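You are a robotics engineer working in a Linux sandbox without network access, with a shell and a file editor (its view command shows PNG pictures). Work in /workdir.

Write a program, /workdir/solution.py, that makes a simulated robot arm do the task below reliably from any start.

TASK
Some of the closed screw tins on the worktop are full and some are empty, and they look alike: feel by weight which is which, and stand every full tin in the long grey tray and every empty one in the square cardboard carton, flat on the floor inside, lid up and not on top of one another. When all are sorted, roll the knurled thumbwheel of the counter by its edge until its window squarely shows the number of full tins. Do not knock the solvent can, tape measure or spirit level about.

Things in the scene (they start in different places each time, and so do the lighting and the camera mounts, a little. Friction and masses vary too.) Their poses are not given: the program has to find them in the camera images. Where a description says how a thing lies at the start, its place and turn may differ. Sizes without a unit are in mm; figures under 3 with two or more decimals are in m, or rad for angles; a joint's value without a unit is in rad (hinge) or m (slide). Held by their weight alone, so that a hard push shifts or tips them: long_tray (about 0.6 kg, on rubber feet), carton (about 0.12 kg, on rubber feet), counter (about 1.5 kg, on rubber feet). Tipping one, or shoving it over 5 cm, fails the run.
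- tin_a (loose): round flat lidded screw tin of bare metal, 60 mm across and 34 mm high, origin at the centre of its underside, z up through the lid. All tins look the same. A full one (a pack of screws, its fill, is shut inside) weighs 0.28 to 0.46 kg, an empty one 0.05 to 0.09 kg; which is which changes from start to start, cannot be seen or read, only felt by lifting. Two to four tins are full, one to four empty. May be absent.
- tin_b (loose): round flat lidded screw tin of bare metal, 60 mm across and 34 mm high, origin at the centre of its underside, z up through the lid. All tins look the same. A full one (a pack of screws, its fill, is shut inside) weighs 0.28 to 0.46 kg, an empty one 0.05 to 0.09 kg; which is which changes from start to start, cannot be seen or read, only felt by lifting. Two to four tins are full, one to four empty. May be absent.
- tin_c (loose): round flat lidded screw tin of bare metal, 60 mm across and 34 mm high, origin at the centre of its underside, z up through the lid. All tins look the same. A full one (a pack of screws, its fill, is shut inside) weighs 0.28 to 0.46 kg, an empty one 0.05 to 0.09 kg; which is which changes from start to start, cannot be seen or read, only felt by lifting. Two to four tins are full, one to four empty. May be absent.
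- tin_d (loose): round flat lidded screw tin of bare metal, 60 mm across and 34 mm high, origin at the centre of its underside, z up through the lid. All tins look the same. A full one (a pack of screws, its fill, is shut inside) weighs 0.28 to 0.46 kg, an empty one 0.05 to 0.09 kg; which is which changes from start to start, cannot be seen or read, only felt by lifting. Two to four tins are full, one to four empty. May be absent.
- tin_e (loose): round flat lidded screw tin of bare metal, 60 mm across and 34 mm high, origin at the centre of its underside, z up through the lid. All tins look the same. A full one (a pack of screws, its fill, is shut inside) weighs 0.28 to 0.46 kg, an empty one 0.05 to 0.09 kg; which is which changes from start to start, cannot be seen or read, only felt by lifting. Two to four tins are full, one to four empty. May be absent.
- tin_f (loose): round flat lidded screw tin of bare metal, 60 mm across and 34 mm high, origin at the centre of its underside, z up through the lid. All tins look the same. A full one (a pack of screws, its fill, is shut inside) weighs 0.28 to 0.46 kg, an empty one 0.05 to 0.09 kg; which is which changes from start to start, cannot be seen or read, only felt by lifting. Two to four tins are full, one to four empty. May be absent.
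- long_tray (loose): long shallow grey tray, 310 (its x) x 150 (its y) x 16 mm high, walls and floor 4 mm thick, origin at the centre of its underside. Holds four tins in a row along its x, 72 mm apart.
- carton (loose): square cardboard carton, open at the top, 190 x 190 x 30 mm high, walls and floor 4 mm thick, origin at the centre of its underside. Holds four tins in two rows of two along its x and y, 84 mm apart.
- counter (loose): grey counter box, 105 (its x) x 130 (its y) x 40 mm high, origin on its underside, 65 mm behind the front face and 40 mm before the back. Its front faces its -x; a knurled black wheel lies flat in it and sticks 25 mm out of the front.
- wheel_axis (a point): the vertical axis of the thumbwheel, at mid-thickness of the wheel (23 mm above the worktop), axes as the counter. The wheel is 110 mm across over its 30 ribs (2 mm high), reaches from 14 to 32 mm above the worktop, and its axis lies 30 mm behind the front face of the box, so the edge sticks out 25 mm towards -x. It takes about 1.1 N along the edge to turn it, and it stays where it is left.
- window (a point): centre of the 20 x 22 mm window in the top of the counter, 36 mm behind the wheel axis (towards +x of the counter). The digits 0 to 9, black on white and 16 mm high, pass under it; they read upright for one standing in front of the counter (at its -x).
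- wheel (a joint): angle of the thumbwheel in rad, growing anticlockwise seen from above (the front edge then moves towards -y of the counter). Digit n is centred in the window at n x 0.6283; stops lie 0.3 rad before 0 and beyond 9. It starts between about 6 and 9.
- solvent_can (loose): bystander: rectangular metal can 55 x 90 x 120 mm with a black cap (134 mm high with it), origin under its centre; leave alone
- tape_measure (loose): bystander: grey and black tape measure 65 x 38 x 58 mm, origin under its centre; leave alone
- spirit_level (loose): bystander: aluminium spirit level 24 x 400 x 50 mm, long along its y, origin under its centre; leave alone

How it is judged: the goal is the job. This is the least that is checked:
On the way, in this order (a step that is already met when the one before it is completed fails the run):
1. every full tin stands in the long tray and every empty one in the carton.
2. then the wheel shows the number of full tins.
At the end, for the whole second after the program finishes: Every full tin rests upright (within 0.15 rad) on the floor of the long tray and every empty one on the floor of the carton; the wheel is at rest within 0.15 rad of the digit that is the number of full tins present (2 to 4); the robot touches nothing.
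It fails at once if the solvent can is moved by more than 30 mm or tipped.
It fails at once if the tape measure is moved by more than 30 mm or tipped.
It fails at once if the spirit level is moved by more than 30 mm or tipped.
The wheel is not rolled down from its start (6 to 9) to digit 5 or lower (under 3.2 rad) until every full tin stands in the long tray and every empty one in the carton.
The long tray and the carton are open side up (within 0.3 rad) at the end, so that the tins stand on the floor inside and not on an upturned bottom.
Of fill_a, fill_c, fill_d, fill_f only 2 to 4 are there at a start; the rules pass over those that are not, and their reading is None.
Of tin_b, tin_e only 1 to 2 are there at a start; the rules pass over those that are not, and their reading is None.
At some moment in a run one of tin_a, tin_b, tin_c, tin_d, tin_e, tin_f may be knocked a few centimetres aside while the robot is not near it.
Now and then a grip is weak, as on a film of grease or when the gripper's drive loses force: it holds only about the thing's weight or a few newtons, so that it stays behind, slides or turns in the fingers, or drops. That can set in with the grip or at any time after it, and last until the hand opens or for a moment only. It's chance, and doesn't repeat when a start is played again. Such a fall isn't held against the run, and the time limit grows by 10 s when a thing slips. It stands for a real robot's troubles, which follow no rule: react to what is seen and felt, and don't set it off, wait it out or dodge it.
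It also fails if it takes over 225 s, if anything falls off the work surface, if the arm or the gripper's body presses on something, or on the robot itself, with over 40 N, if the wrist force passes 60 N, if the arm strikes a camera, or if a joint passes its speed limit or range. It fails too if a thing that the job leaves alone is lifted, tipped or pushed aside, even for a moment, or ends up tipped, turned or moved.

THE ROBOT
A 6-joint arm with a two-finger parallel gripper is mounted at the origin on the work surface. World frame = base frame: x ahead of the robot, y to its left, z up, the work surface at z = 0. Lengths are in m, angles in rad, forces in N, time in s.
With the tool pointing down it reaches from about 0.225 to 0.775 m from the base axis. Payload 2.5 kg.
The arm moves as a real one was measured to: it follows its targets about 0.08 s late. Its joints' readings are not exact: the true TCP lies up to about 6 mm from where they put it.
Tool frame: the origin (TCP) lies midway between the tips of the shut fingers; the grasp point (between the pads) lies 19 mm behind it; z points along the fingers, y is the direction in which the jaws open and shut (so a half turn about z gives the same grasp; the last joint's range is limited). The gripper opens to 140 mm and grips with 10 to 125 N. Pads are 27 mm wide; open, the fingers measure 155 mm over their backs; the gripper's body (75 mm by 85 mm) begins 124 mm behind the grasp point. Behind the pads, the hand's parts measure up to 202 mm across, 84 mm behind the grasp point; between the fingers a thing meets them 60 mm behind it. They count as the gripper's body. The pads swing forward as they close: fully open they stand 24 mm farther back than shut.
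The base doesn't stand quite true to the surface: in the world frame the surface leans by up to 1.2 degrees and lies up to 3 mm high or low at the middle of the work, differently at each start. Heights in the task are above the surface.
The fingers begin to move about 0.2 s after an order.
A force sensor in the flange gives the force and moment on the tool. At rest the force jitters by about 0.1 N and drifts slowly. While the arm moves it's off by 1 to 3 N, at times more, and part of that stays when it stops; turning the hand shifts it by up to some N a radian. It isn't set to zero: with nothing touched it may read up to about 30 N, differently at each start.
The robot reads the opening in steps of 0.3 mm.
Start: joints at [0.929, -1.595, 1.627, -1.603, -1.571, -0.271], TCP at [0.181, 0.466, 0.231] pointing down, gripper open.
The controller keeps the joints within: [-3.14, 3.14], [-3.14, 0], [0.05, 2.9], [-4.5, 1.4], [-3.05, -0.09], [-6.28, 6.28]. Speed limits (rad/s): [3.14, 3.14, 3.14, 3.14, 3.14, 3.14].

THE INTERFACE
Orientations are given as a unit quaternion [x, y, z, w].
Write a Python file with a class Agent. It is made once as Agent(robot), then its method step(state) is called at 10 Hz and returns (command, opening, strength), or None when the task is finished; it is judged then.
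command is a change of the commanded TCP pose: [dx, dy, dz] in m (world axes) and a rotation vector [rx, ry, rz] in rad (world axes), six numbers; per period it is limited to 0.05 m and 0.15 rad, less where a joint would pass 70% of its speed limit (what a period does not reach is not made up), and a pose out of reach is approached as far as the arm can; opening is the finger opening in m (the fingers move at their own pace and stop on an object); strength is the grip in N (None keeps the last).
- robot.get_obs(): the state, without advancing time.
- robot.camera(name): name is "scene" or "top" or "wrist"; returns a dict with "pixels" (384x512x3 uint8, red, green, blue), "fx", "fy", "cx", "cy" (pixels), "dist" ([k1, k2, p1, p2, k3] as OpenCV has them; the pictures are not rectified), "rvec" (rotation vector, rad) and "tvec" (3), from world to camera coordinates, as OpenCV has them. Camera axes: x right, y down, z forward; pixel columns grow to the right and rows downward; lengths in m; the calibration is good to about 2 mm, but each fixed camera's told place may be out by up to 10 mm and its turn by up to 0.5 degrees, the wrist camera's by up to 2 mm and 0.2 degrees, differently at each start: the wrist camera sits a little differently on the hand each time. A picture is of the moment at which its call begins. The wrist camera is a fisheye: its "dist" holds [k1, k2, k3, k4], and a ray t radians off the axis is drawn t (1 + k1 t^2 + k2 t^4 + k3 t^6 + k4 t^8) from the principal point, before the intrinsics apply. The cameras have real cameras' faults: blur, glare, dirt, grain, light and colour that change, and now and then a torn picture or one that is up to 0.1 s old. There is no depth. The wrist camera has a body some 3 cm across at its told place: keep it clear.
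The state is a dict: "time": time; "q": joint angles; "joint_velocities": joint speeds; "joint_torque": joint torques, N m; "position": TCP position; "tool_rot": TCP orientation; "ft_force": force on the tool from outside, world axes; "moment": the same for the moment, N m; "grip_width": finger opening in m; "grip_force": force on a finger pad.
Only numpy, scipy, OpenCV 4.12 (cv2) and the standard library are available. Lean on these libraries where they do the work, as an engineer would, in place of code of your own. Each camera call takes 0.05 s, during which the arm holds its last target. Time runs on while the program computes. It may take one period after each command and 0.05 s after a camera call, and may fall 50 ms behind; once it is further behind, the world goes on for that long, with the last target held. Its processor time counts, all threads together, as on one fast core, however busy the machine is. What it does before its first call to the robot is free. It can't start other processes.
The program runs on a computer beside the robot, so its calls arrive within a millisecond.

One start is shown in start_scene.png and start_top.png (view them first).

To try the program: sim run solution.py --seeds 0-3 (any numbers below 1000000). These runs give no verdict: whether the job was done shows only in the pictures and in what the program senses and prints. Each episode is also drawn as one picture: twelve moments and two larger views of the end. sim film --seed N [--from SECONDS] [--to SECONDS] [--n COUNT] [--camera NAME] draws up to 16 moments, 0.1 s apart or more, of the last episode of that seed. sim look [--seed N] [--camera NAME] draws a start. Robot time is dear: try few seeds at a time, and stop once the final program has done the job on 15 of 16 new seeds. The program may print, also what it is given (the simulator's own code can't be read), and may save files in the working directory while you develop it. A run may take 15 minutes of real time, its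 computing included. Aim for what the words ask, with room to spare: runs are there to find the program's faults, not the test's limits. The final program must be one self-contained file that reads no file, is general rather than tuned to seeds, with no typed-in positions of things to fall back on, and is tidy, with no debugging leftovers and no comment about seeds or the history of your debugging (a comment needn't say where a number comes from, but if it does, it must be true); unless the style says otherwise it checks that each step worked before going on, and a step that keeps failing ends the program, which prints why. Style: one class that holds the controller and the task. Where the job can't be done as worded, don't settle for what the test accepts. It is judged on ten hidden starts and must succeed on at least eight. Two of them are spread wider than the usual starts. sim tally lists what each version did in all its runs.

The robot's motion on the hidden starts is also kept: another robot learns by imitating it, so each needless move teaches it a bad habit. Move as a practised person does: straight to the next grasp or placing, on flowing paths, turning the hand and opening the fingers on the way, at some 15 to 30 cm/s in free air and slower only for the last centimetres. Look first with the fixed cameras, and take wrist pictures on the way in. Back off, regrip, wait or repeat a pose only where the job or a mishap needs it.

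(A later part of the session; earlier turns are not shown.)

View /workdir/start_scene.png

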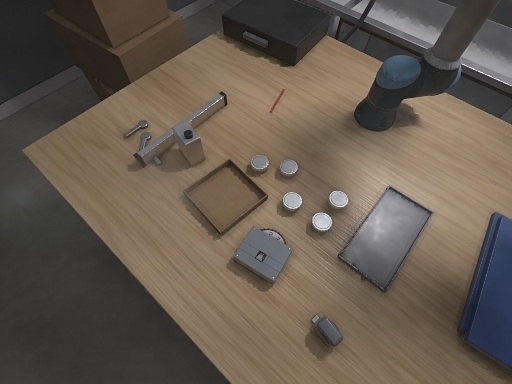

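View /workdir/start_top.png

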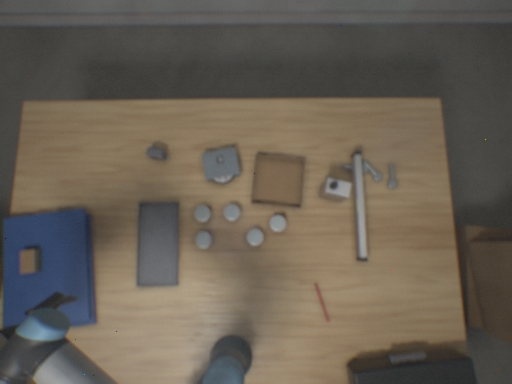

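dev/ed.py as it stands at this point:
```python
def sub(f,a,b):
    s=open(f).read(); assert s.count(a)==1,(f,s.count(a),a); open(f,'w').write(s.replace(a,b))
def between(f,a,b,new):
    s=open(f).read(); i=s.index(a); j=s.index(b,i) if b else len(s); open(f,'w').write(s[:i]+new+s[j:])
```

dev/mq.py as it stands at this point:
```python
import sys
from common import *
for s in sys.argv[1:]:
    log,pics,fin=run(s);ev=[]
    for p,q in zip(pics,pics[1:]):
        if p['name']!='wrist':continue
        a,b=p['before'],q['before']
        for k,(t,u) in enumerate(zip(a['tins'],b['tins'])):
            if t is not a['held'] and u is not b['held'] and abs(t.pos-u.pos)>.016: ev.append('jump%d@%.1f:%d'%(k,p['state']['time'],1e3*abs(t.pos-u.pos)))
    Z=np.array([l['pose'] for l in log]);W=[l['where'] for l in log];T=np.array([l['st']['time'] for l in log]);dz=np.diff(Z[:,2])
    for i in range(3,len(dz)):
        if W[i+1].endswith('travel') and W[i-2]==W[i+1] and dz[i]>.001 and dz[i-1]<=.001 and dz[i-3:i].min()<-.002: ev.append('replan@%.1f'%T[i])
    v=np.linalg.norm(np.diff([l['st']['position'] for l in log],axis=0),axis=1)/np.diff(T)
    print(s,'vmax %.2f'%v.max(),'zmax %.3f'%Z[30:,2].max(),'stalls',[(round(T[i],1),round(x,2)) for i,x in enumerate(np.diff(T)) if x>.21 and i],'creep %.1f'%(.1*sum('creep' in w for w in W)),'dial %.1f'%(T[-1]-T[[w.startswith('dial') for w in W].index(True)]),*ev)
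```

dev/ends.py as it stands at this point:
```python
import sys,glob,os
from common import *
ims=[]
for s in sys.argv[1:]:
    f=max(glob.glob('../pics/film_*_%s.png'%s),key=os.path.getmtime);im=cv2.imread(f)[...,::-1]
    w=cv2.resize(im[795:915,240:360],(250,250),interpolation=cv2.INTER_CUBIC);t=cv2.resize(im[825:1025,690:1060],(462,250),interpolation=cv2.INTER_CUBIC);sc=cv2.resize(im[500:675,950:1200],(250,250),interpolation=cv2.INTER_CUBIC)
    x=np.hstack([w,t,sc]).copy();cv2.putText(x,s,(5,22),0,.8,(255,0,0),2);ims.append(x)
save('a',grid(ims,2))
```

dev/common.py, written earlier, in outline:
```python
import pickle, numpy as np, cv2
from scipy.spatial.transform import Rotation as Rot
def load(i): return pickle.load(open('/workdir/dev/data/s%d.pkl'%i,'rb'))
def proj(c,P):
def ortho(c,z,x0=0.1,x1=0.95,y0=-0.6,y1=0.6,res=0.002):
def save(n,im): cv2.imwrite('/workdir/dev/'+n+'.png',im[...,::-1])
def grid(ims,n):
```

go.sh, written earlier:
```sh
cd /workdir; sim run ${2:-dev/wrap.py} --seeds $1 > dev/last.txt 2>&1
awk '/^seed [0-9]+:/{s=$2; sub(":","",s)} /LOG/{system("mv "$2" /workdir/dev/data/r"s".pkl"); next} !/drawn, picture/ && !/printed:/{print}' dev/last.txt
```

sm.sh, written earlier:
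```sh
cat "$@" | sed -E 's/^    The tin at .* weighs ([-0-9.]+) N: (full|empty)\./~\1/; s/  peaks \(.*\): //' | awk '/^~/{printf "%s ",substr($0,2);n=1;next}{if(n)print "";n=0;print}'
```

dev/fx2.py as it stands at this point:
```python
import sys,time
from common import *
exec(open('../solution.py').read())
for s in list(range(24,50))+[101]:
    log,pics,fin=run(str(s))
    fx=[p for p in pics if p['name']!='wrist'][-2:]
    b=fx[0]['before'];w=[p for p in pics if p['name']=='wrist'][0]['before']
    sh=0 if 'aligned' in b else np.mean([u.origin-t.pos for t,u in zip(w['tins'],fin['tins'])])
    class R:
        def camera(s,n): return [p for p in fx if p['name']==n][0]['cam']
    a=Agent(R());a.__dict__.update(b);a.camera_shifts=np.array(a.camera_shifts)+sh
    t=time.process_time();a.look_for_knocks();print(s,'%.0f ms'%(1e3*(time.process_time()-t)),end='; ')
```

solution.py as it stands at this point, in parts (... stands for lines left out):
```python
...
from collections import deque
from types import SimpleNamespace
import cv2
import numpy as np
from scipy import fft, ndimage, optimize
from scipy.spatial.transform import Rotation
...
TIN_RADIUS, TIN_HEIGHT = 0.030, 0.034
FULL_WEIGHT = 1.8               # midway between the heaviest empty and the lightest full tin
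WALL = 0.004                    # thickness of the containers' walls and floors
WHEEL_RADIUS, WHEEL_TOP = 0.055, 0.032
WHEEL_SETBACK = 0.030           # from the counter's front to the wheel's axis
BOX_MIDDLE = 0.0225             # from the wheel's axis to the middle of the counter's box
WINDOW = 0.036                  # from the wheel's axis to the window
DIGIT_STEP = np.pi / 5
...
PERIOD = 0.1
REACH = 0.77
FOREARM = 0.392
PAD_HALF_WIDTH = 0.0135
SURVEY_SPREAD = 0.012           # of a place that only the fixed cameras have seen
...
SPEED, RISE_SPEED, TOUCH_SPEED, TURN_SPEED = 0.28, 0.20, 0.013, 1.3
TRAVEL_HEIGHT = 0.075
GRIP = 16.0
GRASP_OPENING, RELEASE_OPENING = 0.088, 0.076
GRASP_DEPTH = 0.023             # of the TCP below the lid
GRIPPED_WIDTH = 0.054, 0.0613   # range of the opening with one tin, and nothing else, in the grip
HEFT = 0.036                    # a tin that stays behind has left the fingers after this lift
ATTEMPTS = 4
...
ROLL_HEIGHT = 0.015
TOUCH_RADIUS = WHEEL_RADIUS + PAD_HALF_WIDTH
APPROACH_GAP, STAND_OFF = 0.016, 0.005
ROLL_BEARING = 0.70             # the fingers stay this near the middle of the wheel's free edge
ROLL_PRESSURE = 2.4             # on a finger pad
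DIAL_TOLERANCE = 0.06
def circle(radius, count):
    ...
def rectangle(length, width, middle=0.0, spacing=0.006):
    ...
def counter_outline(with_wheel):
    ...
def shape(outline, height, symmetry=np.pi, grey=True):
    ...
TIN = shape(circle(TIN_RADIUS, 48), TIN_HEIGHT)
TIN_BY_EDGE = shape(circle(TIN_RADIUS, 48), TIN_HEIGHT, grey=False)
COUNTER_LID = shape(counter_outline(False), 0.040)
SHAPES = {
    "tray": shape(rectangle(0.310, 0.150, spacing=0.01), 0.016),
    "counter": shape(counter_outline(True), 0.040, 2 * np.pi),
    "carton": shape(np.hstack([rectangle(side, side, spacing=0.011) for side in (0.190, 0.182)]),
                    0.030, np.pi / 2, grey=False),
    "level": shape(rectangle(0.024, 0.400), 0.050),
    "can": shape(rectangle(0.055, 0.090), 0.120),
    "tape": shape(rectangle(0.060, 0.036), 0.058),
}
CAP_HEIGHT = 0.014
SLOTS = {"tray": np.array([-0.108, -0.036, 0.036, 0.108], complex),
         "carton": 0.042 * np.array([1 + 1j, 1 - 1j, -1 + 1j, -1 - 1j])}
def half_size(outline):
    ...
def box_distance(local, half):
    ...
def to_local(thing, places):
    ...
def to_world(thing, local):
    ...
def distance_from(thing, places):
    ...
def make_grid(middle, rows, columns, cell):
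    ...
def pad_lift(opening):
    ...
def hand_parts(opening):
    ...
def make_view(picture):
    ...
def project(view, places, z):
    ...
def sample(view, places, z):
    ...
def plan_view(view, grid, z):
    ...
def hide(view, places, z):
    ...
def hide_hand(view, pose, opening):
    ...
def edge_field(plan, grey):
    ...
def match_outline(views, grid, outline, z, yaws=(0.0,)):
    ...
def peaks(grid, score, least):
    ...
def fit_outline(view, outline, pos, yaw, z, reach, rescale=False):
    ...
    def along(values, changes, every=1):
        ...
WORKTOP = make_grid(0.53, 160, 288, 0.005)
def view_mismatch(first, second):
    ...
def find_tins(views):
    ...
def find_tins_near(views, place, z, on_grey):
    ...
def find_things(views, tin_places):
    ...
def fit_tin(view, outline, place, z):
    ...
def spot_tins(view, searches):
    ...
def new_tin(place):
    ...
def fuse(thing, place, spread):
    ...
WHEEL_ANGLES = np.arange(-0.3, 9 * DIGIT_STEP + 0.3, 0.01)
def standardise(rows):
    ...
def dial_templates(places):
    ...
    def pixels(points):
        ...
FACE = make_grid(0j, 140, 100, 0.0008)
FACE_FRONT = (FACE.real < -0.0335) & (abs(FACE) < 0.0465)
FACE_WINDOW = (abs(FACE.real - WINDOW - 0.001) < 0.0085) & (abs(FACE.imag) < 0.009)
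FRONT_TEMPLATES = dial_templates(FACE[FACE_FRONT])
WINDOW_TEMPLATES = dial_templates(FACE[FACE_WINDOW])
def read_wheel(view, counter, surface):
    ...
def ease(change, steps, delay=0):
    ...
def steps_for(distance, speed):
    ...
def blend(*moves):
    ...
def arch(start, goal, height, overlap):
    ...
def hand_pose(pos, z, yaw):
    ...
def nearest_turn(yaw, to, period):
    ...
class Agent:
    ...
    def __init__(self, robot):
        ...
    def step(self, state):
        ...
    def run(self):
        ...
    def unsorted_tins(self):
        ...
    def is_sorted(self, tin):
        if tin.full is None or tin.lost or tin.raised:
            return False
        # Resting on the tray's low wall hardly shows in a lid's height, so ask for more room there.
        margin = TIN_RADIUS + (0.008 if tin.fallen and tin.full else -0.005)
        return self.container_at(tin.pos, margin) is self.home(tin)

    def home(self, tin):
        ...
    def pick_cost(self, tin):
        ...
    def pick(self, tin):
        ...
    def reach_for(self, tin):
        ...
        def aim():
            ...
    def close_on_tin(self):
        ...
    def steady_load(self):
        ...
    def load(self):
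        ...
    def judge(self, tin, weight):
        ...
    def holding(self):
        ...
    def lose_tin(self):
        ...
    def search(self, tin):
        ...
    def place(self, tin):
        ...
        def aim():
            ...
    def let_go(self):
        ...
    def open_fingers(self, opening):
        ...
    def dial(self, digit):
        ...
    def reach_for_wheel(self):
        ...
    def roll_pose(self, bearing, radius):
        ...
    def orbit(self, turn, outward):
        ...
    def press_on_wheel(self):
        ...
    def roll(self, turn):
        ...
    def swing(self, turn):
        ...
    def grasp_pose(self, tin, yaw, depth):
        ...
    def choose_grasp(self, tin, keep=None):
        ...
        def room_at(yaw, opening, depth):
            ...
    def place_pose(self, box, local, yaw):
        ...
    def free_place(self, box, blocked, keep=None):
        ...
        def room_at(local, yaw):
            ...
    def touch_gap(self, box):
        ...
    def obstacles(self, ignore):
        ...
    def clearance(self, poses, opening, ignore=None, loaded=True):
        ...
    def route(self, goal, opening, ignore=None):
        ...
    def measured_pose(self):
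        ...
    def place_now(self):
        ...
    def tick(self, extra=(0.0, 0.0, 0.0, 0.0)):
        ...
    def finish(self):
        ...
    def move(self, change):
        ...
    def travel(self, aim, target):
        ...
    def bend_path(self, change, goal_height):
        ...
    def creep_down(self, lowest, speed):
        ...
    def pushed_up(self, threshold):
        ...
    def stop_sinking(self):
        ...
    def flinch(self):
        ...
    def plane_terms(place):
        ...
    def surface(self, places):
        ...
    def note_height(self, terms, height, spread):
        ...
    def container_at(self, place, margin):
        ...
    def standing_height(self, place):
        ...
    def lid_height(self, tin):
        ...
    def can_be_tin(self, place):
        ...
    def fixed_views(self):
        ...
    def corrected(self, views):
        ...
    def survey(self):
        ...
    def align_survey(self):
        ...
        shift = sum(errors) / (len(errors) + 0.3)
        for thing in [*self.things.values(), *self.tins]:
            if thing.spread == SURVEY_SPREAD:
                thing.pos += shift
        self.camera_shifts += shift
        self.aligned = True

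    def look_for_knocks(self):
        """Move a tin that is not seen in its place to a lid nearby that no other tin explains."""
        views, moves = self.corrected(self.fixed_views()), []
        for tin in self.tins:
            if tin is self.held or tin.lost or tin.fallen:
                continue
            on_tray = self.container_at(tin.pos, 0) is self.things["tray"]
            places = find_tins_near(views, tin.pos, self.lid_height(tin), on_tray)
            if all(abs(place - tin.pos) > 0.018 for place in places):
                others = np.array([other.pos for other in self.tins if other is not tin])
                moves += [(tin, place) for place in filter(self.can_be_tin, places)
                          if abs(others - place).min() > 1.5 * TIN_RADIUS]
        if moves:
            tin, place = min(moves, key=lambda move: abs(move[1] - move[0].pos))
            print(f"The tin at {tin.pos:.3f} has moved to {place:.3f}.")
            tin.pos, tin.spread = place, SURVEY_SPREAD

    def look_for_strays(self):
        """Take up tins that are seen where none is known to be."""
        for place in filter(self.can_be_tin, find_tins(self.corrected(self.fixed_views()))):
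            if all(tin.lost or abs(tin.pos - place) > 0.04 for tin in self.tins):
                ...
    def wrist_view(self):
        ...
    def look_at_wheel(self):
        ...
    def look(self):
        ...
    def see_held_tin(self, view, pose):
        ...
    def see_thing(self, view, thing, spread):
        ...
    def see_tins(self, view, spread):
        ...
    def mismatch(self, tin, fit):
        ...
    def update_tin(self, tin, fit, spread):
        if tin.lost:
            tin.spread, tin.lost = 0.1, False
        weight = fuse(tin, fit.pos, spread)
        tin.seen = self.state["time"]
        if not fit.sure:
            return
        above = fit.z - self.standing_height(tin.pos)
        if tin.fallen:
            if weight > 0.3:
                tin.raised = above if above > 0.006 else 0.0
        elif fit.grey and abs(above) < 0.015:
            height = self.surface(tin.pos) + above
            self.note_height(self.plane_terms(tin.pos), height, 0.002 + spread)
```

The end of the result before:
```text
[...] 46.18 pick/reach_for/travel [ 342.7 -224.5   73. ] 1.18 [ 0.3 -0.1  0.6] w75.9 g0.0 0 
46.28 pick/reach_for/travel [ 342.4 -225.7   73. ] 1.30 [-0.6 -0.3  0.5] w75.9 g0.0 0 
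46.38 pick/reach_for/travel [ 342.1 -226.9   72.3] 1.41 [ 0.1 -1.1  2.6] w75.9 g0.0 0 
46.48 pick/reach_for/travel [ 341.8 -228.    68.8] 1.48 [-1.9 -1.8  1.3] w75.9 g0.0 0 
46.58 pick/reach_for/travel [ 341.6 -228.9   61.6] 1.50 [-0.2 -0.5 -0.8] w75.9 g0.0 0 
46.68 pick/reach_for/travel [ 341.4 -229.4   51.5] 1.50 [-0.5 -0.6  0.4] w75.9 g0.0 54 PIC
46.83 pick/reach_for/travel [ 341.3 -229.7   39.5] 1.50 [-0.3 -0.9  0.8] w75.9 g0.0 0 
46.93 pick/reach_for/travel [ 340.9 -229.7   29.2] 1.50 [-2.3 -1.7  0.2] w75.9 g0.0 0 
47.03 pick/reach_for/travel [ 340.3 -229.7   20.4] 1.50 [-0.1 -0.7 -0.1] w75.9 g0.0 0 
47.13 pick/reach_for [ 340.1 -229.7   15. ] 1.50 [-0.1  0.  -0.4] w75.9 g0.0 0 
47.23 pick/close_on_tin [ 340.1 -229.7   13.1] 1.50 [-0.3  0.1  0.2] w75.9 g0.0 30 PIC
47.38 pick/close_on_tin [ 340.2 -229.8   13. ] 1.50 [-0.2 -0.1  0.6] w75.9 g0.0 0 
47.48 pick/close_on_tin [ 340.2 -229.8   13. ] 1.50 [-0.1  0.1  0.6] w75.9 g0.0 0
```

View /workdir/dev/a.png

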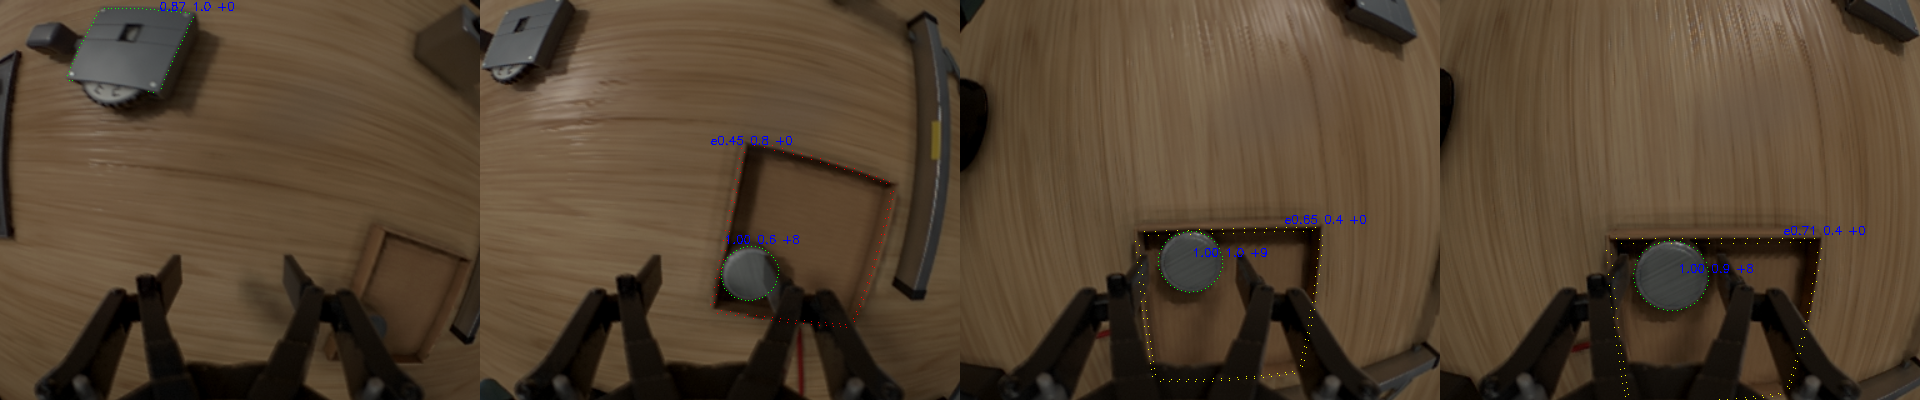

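```bash
cd /workdir/dev && python3 - <<'E'
from ed import *
f='../solution.py'
sub(f,'''        # Resting on the tray's low wall hardly shows in a lid's height, so ask for more room there.
        margin = TIN_RADIUS + (0.008 if tin.fallen and tin.full else -0.005)
        return self.container_at(tin.pos, margin) is self.home(tin)
''','''        if tin.fallen:
            # Resting on the tray's low wall hardly shows in a lid's height: ask for room there.
            gap = 0.008 if tin.full else -0.005
        else:
            gap = -0.005 - 1.5 * tin.spread
        return self.container_at(tin.pos, TIN_RADIUS + gap) is self.home(tin)
''')
E
awk 'length>100' ../solution.py; md5sum ../solution.py; sh go.sh 44,104-106 > o.txt; sh sm.sh o.txt; python3 mq.py 44 104 105 106 | sed 's/stalls.*creep/creep/'; python3 ends.py 44 104 105 106
```

View /workdir/dev/a.png

```text
061c4cf9a3bd56dbd58314511069f8c3  ../solution.py
seed 44: ran (49.91 s, 0.31 s of it while the program computed)
{'wrist_N': 17.3, 'joint_speed': 0.42}
3.73 1.11 3.17 3.36 3.46 
    Sorted 5 tins, 4 of them full; the counter shows 3.99.
seed 104: ran (49.67 s, 0.77 s of it while the program computed)
{'wrist_N': 11.71, 'joint_speed': 0.45}
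4.07 
    The tin at 0.443+0.020j has moved to 0.431-0.064j.
0.63 3.93 4.11 0.53 
    Sorted 5 tins, 3 of them full; the counter shows 2.99.
seed 105: ran (48.49 s, 0.29 s of it while the program computed)
{'wrist_N': 25.7, 'joint_speed': 0.48}
2.82 
    The tin stayed behind.
4.43 0.42 3.32 3.21 
    Sorted 5 tins, 4 of them full; the counter shows 4.01.
seed 106: ran (49.39 s, 0.29 s of it while the program computed)
{'wrist_N': 21.0, 'joint_speed': 0.5}
4.06 3.94 4.01 0.63 4.43 0.70 
    Sorted 6 tins, 4 of them full; the counter shows 3.98.
4 run
44 vmax 0.30 zmax 0.102 creep 3.0 dial 10.8
104 vmax 0.30 zmax 0.083 creep 2.2 dial 12.2 jump4@12.4:75
105 vmax 0.30 zmax 0.079 creep 2.8 dial 9.7
106 vmax 0.31 zmax 0.081 creep 2.9 dial 10.0
```

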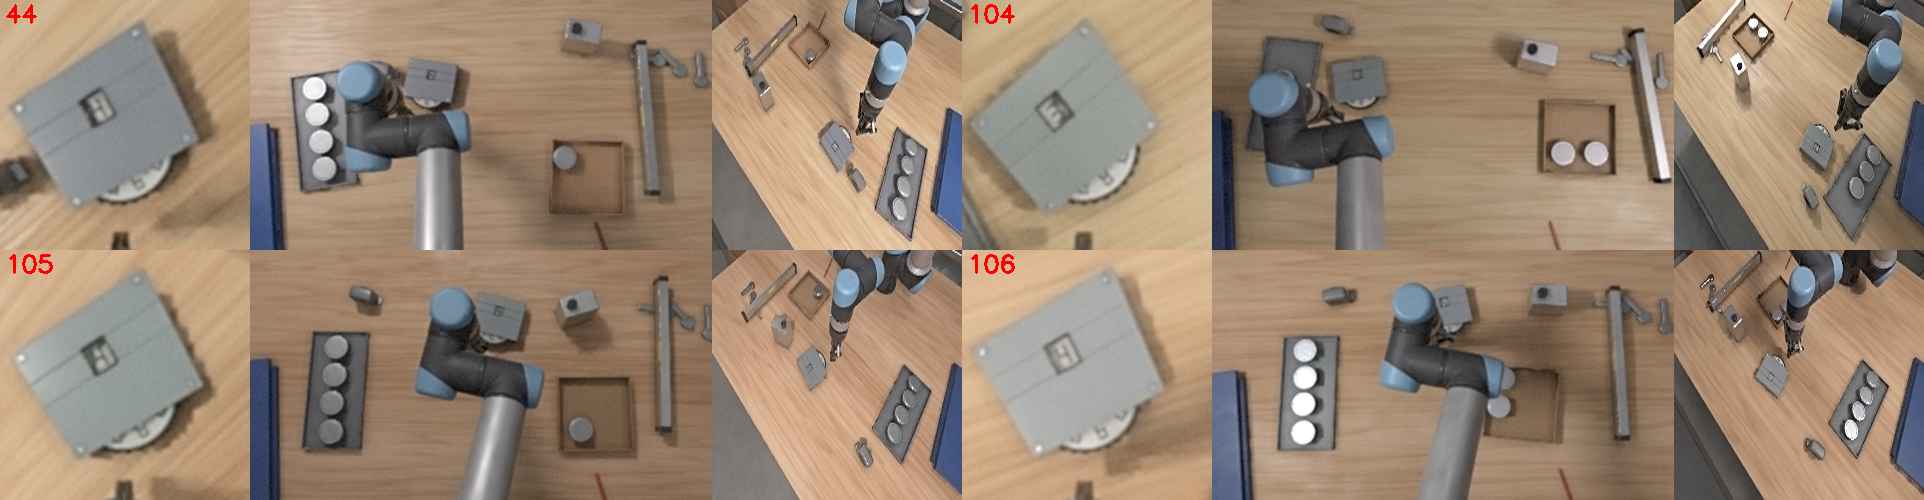

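```bash
cd /workdir/dev && cat > fx3.py <<'E'
import sys,copy
from common import *
exec(open('../solution.py').read())
ims=[]
for s in sys.argv[1:]:
    log,pics,fin=run(s)
    fx=[p for p in pics if p['name']!='wrist'][2:]
    for pr in zip(fx[::2],fx[1::2]):
        class R:
            def camera(s,n): return [p for p in pr if p['name']==n][0]['cam']
        a=Agent(R());a.__dict__.update(copy.deepcopy(pr[0]['before']));old=[t.pos for t in a.tins]
        a.look_for_knocks()
        for o,t in zip(old,a.tins):
            if o!=t.pos:
                vs=a.corrected(a.fixed_views());g=make_grid(t.pos,80,80,.003)
                print(s,pr[0]['state']['time'],'hand',a.place_now(),[match_outline([v],g,TIN,a.lid_height(t))[0][38:43,38:43].max() for v in vs])
                for p,v in zip(pr,vs):
                    im=cv2.resize(p['cam']['pixels'],None,fx=1.5,fy=1.5)
                    for q,c in [(x,(0,255,0)) for x in old]+[(o,(255,255,0)),(t.pos,(255,0,0))]:
                        for u in project(v,q+TIN.points[::2],a.lid_height(t))*1.5: cv2.circle(im,tuple(int(x) for x in u),0,c,-1)
                    ims.append(im)
if ims: save('a',grid(ims,2))
E
python3 fx3.py 104
```

View /workdir/dev/a.png

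```text
The tin at 0.443+0.020j has moved to 0.431-0.064j.
104 10.7167 hand (0.5292274273823993+0.07061812990104577j) [np.float32(0.7216611), np.float32(-0.0010607342)]
```

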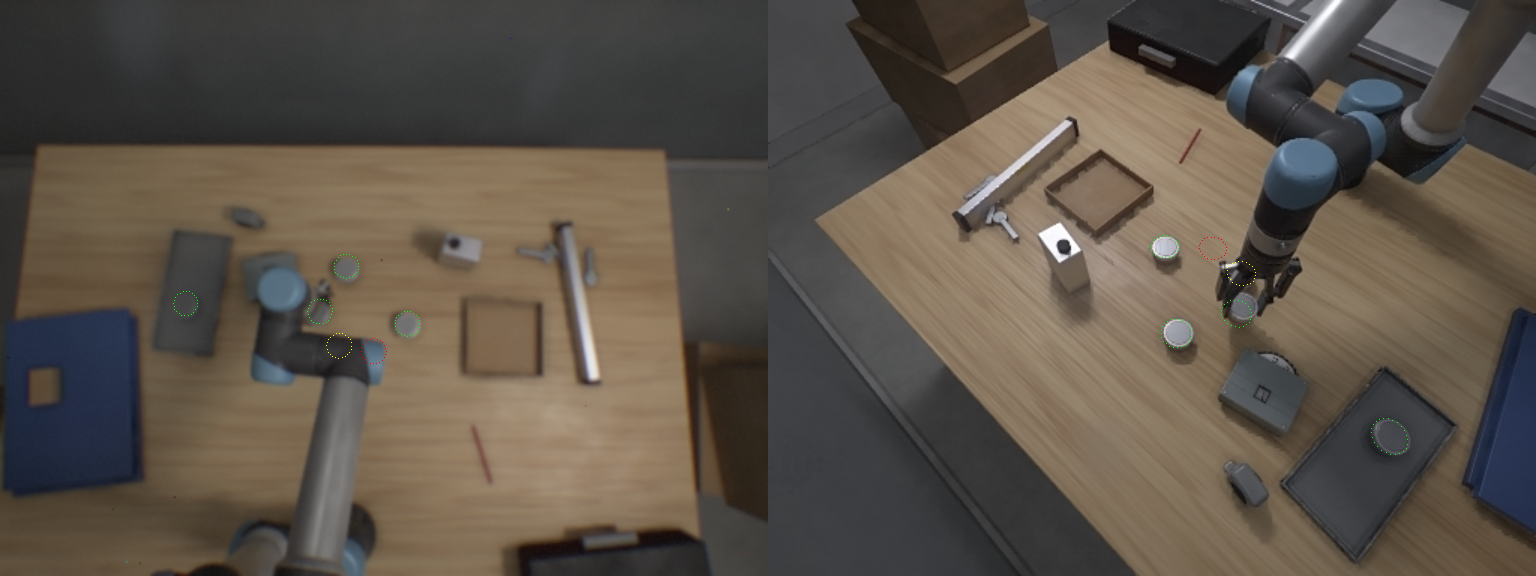

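```bash
cd /workdir/dev && python3 - <<'E'
from ed import *
f='../solution.py'
between(f,'    def look_for_knocks(self):','        if moves:','''    def look_for_knocks(self):
        """Follow a sorted tin that is gone from its place to a lid that no other tin explains.

        The hand may hide it from the wrist camera while the next tin is set down.
        """
        views, moves = self.corrected(self.fixed_views()), []
        for tin in filter(self.is_sorted, self.tins):
            if abs(tin.pos - self.place_now()) < 0.12:
                continue
            places = find_tins_near(views, tin.pos, self.lid_height(tin), on_grey=tin.full)
            if all(abs(place - tin.pos) > 0.018 for place in places):
                others = np.array([other.pos for other in self.tins if other is not tin])
                moves += [(tin, place) for place in places
                          if self.container_at(place, 0.01) is self.home(tin)
                          and abs(others - place).min() > 1.5 * TIN_RADIUS]
''')
E
awk 'length>100' ../solution.py; python3 fx3.py 42 44 101 104 105 106; python3 fx2.py | grep -c moved
cat > fx4.py <<'E'
import sys,copy
from common import *
exec(open('../solution.py').read())
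# pretend each sorted tin was believed 35 mm off: how often does the check find it, and how well?
rng=np.random.default_rng(0);res={True:[],False:[]}
for s in sys.argv[1:]:
    log,pics,fin=run(s)
    fx=[p for p in pics if p['name']!='wrist'][2:-2]
    for pr in zip(fx[::2],fx[1::2]):
        class R:
            def camera(s,n): return [p for p in pr if p['name']==n][0]['cam']
        for k in range(len(pr[0]['before']['tins'])):
            a=Agent(R());a.__dict__.update(copy.deepcopy(pr[0]['before']));t=a.tins[k]
            if not a.is_sorted(t): continue
            true=t.pos
            for _ in range(50):
                t.pos=true+.035*np.exp(6.28j*rng.random())
                if a.is_sorted(t): break
            a.look_for_knocks();res[t.full].append(round(1e3*abs(t.pos-true)))
print('RES',res)
E
python3 fx4.py 42 44 101 104 105 106 | grep RES
```

```text
The tin at 0.409-0.239j has moved to 0.439-0.269j.
42 30.9083 hand (0.43769270854658215-0.018564383321247102j) [np.float32(0.835242), np.float32(0.9013632)]
The tin at 0.421-0.255j has moved to 0.427-0.228j.
44 37.9083 hand (0.6289336094219274+0.4282681368029876j) [np.float32(0.88168573), np.float32(0.8469327)]
The tin at 0.491-0.262j has moved to 0.452-0.271j.
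101 26.6 hand (0.5678724154942898+0.022696921886828005j) [np.float32(0.83769846), np.float32(0.66428846)]
1
RES {True: [4, 5, 4, 3, 5, 5, 3, 5, 9, 5, 5, 5, 3, 3, 35, 8, 6, 4, 35, 3, 4, 4, 1, 35, 2, 2, 3, 4, 5, 5, 4, 2, 4, 3, 5, 5, 5, 35, 2, 4, 2, 3, 1, 1, 1, 2, 1, 2, 2, 0, 1, 1, 2], False: [6, 40, 35, 9, 8, 8, 10, 10, 35, 10, 14, 12, 9, 10, 13, 3, 35, 5]}
```

```bash
cd /workdir/dev && md5sum ../solution.py && sh go.sh 200-203 solution.py > f1.txt; sh sm.sh f1.txt; python3 ends.py 200 201 202 203
```

View /workdir/dev/a.png

```text
a8e4534fbdaeda666586cab957c70f8a  ../solution.py
seed 200: ran (61.28 s, 0.57 s of it while the program computed)
{'wrist_N': 17.53, 'joint_speed': 0.46}
0.42 0.89 4.03 0.85 1.23 3.45 
    Sorted 6 tins, 2 of them full; the counter shows 2.02.
seed 201: ran (60.46 s, 0.76 s of it while the program computed)
{'wrist_N': 16.0, 'joint_speed': 0.35}
3.61 0.82 3.06 0.72 0.54 0.83 
    Sorted 6 tins, 2 of them full; the counter shows 2.01.
seed 202: ran (53.55 s, 1.05 s of it while the program computed)
{'wrist_N': 14.85, 'joint_speed': 0.45}
0.57 4.10 0.72 3.36 0.63 
    Sorted 5 tins, 2 of them full; the counter shows 2.04.
seed 203: ran (57.58 s, 1.08 s of it while the program computed)
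{'wrist_N': 21.75, 'joint_speed': 0.45}
0.64 0.53 3.53 4.22 3.92 
    The tin stayed behind.
3.73 
    Sorted 6 tins, 4 of them full; the counter shows 3.99.
4 run
```

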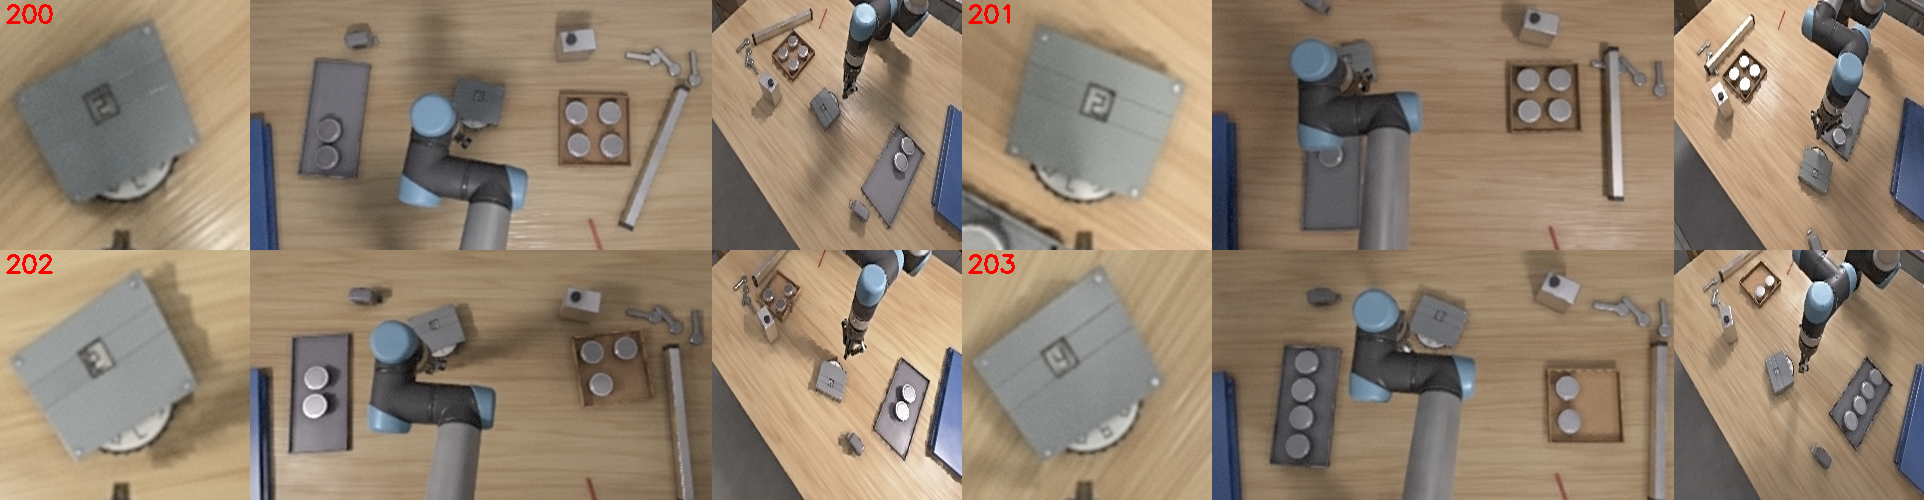

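```bash
cd /workdir/dev && sh go.sh 204-209 solution.py > f2.txt; sh sm.sh f2.txt; python3 ends.py 204 205 206 207 208 209
```

View /workdir/dev/a.png

```text
seed 204: ran (48.68 s, 0.53 s of it while the program computed)
{'wrist_N': 23.13, 'joint_speed': 0.45}
0.72 0.56 3.76 0.51 3.92 
    Sorted 5 tins, 2 of them full; the counter shows 2.01.
seed 205: ran (50.48 s, 0.33 s of it while the program computed)
{'wrist_N': 19.63, 'joint_speed': 0.46}
0.55 0.81 
    The tin at 0.369-0.218j has moved to 0.393-0.254j.
4.34 3.78 3.70 
    Sorted 5 tins, 3 of them full; the counter shows 3.04.
seed 206: ran (59.43 s, 1.18 s of it while the program computed)
{'wrist_N': 19.97, 'joint_speed': 0.52}
    The tin stayed behind.
3.73 3.20 0.60 0.72 3.23 1.06 
    Sorted 6 tins, 3 of them full; the counter shows 3.01.
seed 207: ran (51.4 s, 1.3 s of it while the program computed)
{'wrist_N': 18.86, 'joint_speed': 0.45}
4.24 0.43 1.00 3.47 0.77 
    Sorted 5 tins, 2 of them full; the counter shows 2.02.
seed 208: ran (55.11 s, 0.61 s of it while the program computed)
{'wrist_N': 23.71, 'joint_speed': 0.47}
3.35 0.53 0.63 3.92 3.58 1.01 
    Sorted 6 tins, 3 of them full; the counter shows 3.01.
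seed 209: ran (56.7 s, 0.55 s of it while the program computed)
{'wrist_N': 36.21, 'joint_speed': 0.44}
0.64 3.55 0.75 2.67 0.47 0.50 
    Sorted 6 tins, 2 of them full; the counter shows 2.01.
6 run
```

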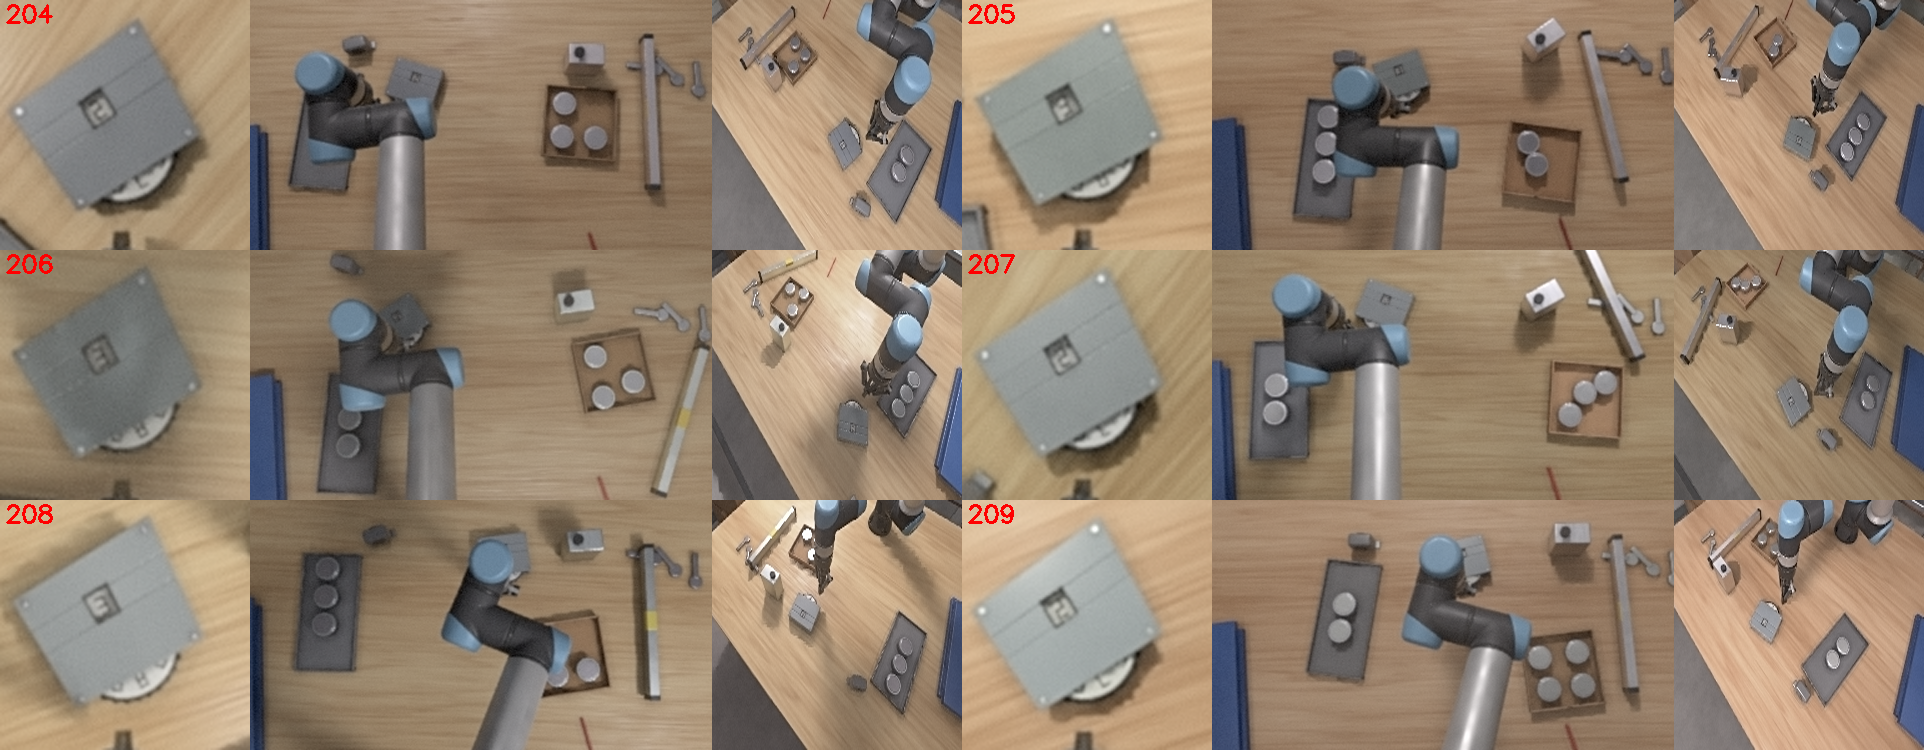

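```bash
cd /workdir/dev && python3 - <<'E'
import glob,os
from common import *
ims=[]
for s in ('205','207','208'):
    f=max(glob.glob('../pics/film_*_%s.png'%s),key=os.path.getmtime);im=cv2.imread(f)[...,::-1]
    ims.append(np.hstack([cv2.resize(im[890:1010,900:1020],(480,480),interpolation=cv2.INTER_CUBIC),cv2.resize(im[490:580,970:1060],(480,480),interpolation=cv2.INTER_CUBIC)]))
save('b',grid(ims,2))
E
sh go.sh 210-215 solution.py > f3.txt; sh sm.sh f3.txt; python3 ends.py 210 211 212 213 214 215
```

View /workdir/dev/b.png

View /workdir/dev/a.png

```text
seed 210: ran (50.41 s, 1.01 s of it while the program computed)
{'wrist_N': 21.09, 'joint_speed': 0.44}
4.20 0.64 3.96 0.79 0.71 
    Sorted 5 tins, 2 of them full; the counter shows 2.01.
seed 211: ran (48.52 s, 0.67 s of it while the program computed)
{'wrist_N': 15.78, 'joint_speed': 0.45}
3.79 2.99 0.73 3.72 4.26 
    Sorted 5 tins, 4 of them full; the counter shows 3.99.
seed 212: ran (50.41 s, 0.81 s of it while the program computed)
{'wrist_N': 13.33, 'joint_speed': 0.44}
0.83 3.35 0.71 0.69 4.23 
    Sorted 5 tins, 2 of them full; the counter shows 2.01.
seed 213: ran (55.99 s, 0.74 s of it while the program computed)
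{'wrist_N': 37.57, 'joint_speed': 0.45}
0.97 3.00 3.97 0.60 0.91 0.55 
    Sorted 6 tins, 2 of them full; the counter shows 2.01.
seed 214: ran (48.89 s, 0.29 s of it while the program computed)
{'wrist_N': 16.09, 'joint_speed': 0.44}
0.59 3.76 3.42 4.26 0.62 
    Sorted 5 tins, 3 of them full; the counter shows 3.01.
seed 215: ran (56.28 s, 0.18 s of it while the program computed)
{'wrist_N': 14.5, 'joint_speed': 0.47}
3.94 3.68 0.41 0.74 0.64 0.56 
    Sorted 6 tins, 2 of them full; the counter shows 2.01.
6 run
```

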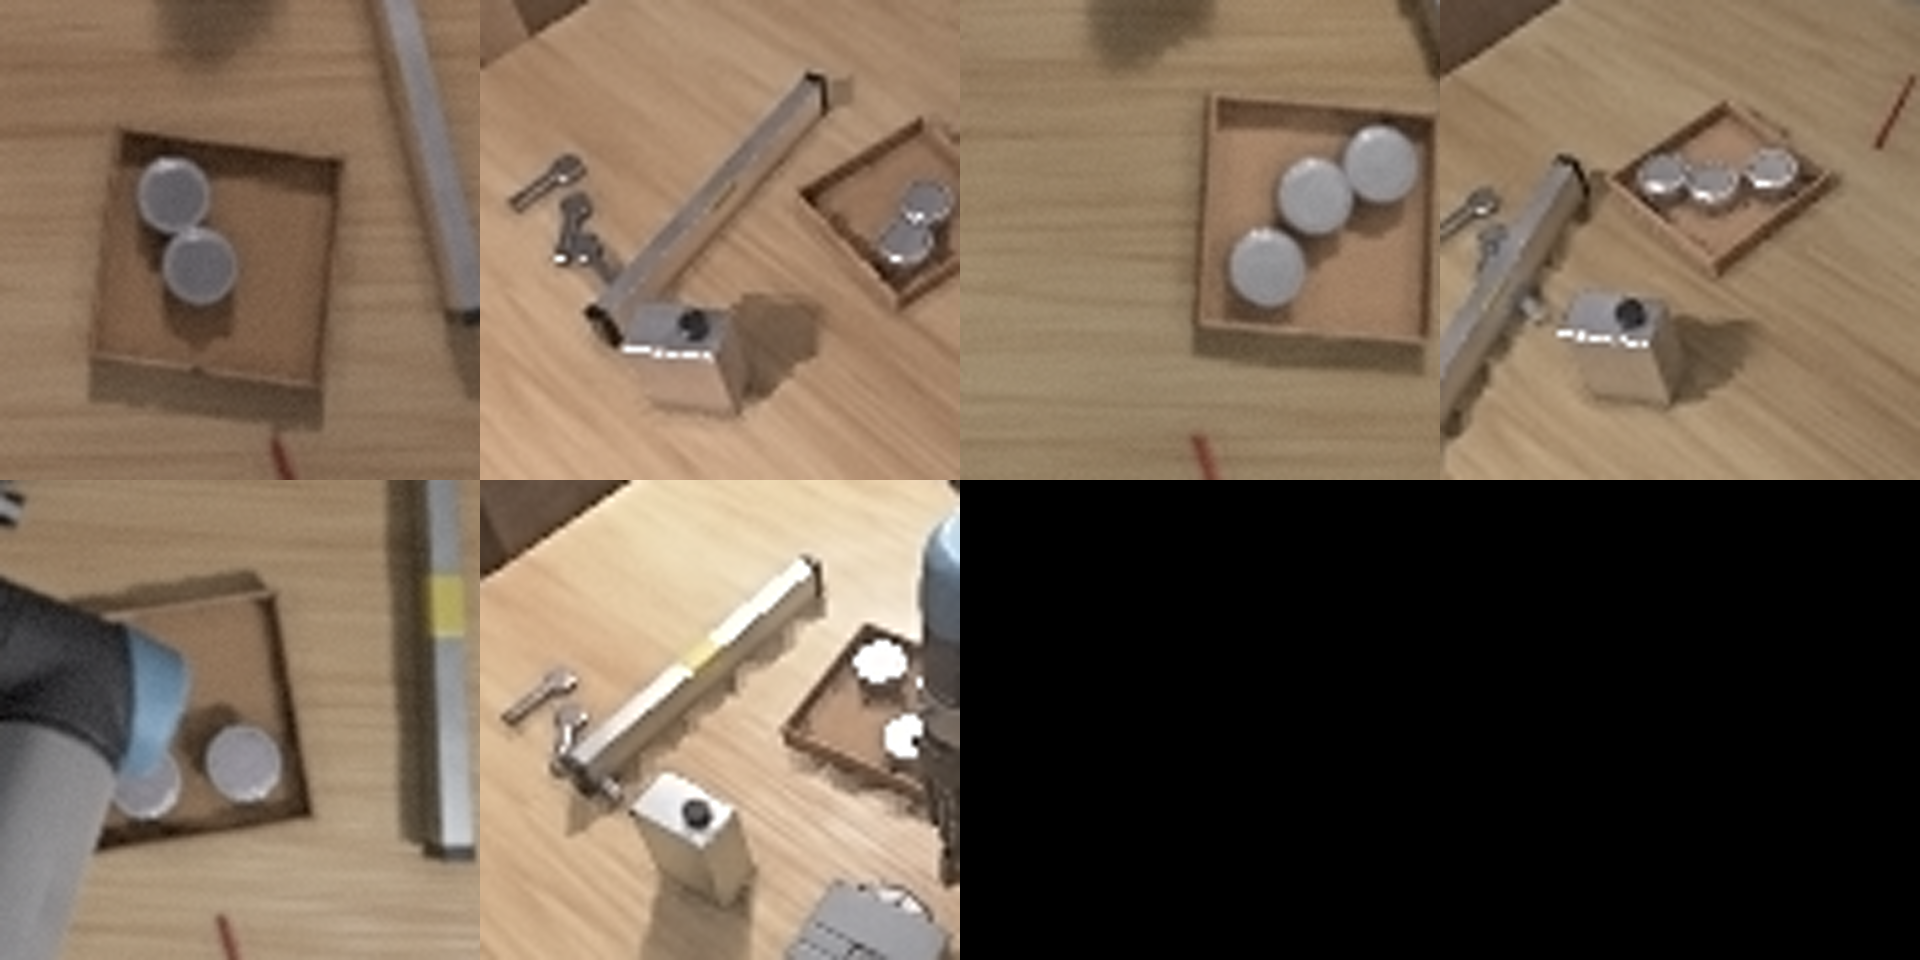

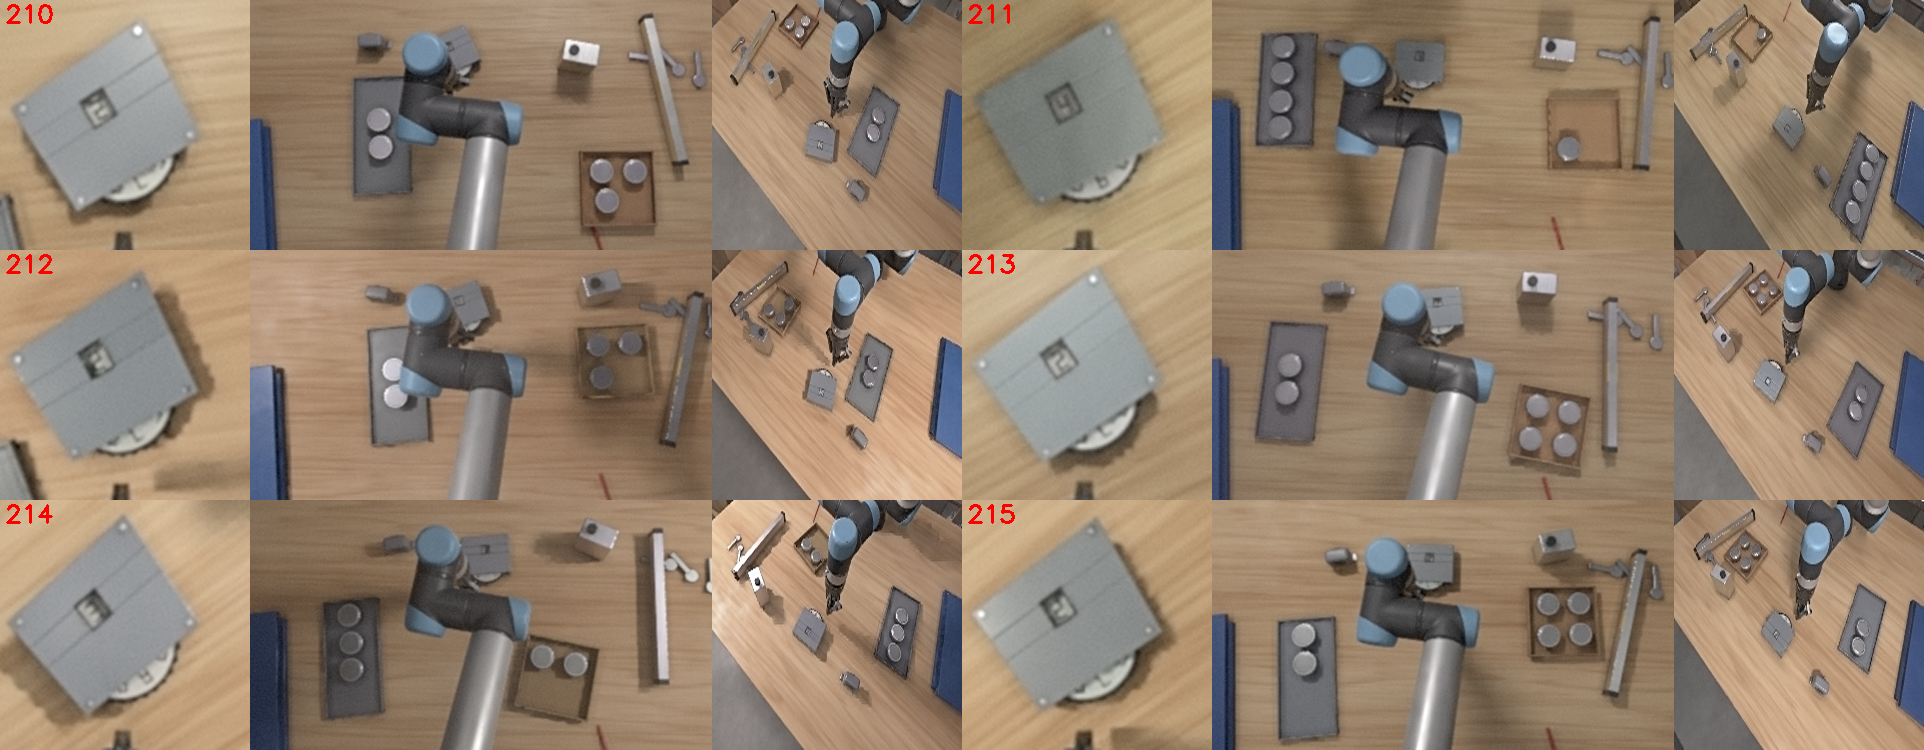

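```bash
cd /workdir && md5sum solution.py; grep -nEi 'seed|open\(|pickle|debug|todo' solution.py; grep -c '^class ' solution.py; grep -nE '^(import|from) ' solution.py; sim tally
```

```text
a8e4534fbdaeda666586cab957c70f8a  solution.py
1
11:from collections import deque
12:from types import SimpleNamespace
14:import cv2
15:import numpy as np
16:from scipy import fft, ndimage, optimize
17:from scipy.spatial.transform import Rotation
version 1, dev/capture.py: 2 runs, on seeds 0-1; peak wrist force 0 N, highest fall 0 mm, largest shift of a thing to be left alone 0 mm
version 2, dev/capture.py: 22 runs, on seeds 2-23; peak wrist force 0 N, highest fall 0 mm, largest shift of a thing to be left alone 0 mm
version 3, dev/explore.py: 1 runs, on seeds 2; peak wrist force 26 N, highest fall 0 mm, largest shift of a thing to be left alone 0 mm
version 4, dev/wrap.py: 14 runs, on seeds 0-7; peak wrist force 43 N, highest fall 6 mm, largest shift of a thing to be left alone 0 mm
version 5, dev/drop.py: 17 runs, on seeds 8-17,49; peak wrist force 68 N, highest fall 47 mm, largest shift of a thing to be left alone 0 mm
version 6, dev/wrap.py: 32 runs, on seeds 15-16,24-44,101,104-106; peak wrist force 61 N, highest fall 1 mm, largest shift of a thing to be left alone 0 mm
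version 7, dev/knock.py: 4 runs, on seeds 45-48; peak wrist force 45 N, highest fall 1 mm, largest shift of a thing to be left alone 0 mm
version 8, solution.py: 4 runs, on seeds 100-103; peak wrist force 47 N, highest fall 1 mm, largest shift of a thing to be left alone 0 mm
version 9, solution.py as it stands: 16 runs, on seeds 200-215; peak wrist force 38 N, highest fall 1 mm, largest shift of a thing to be left alone 0 mm
```

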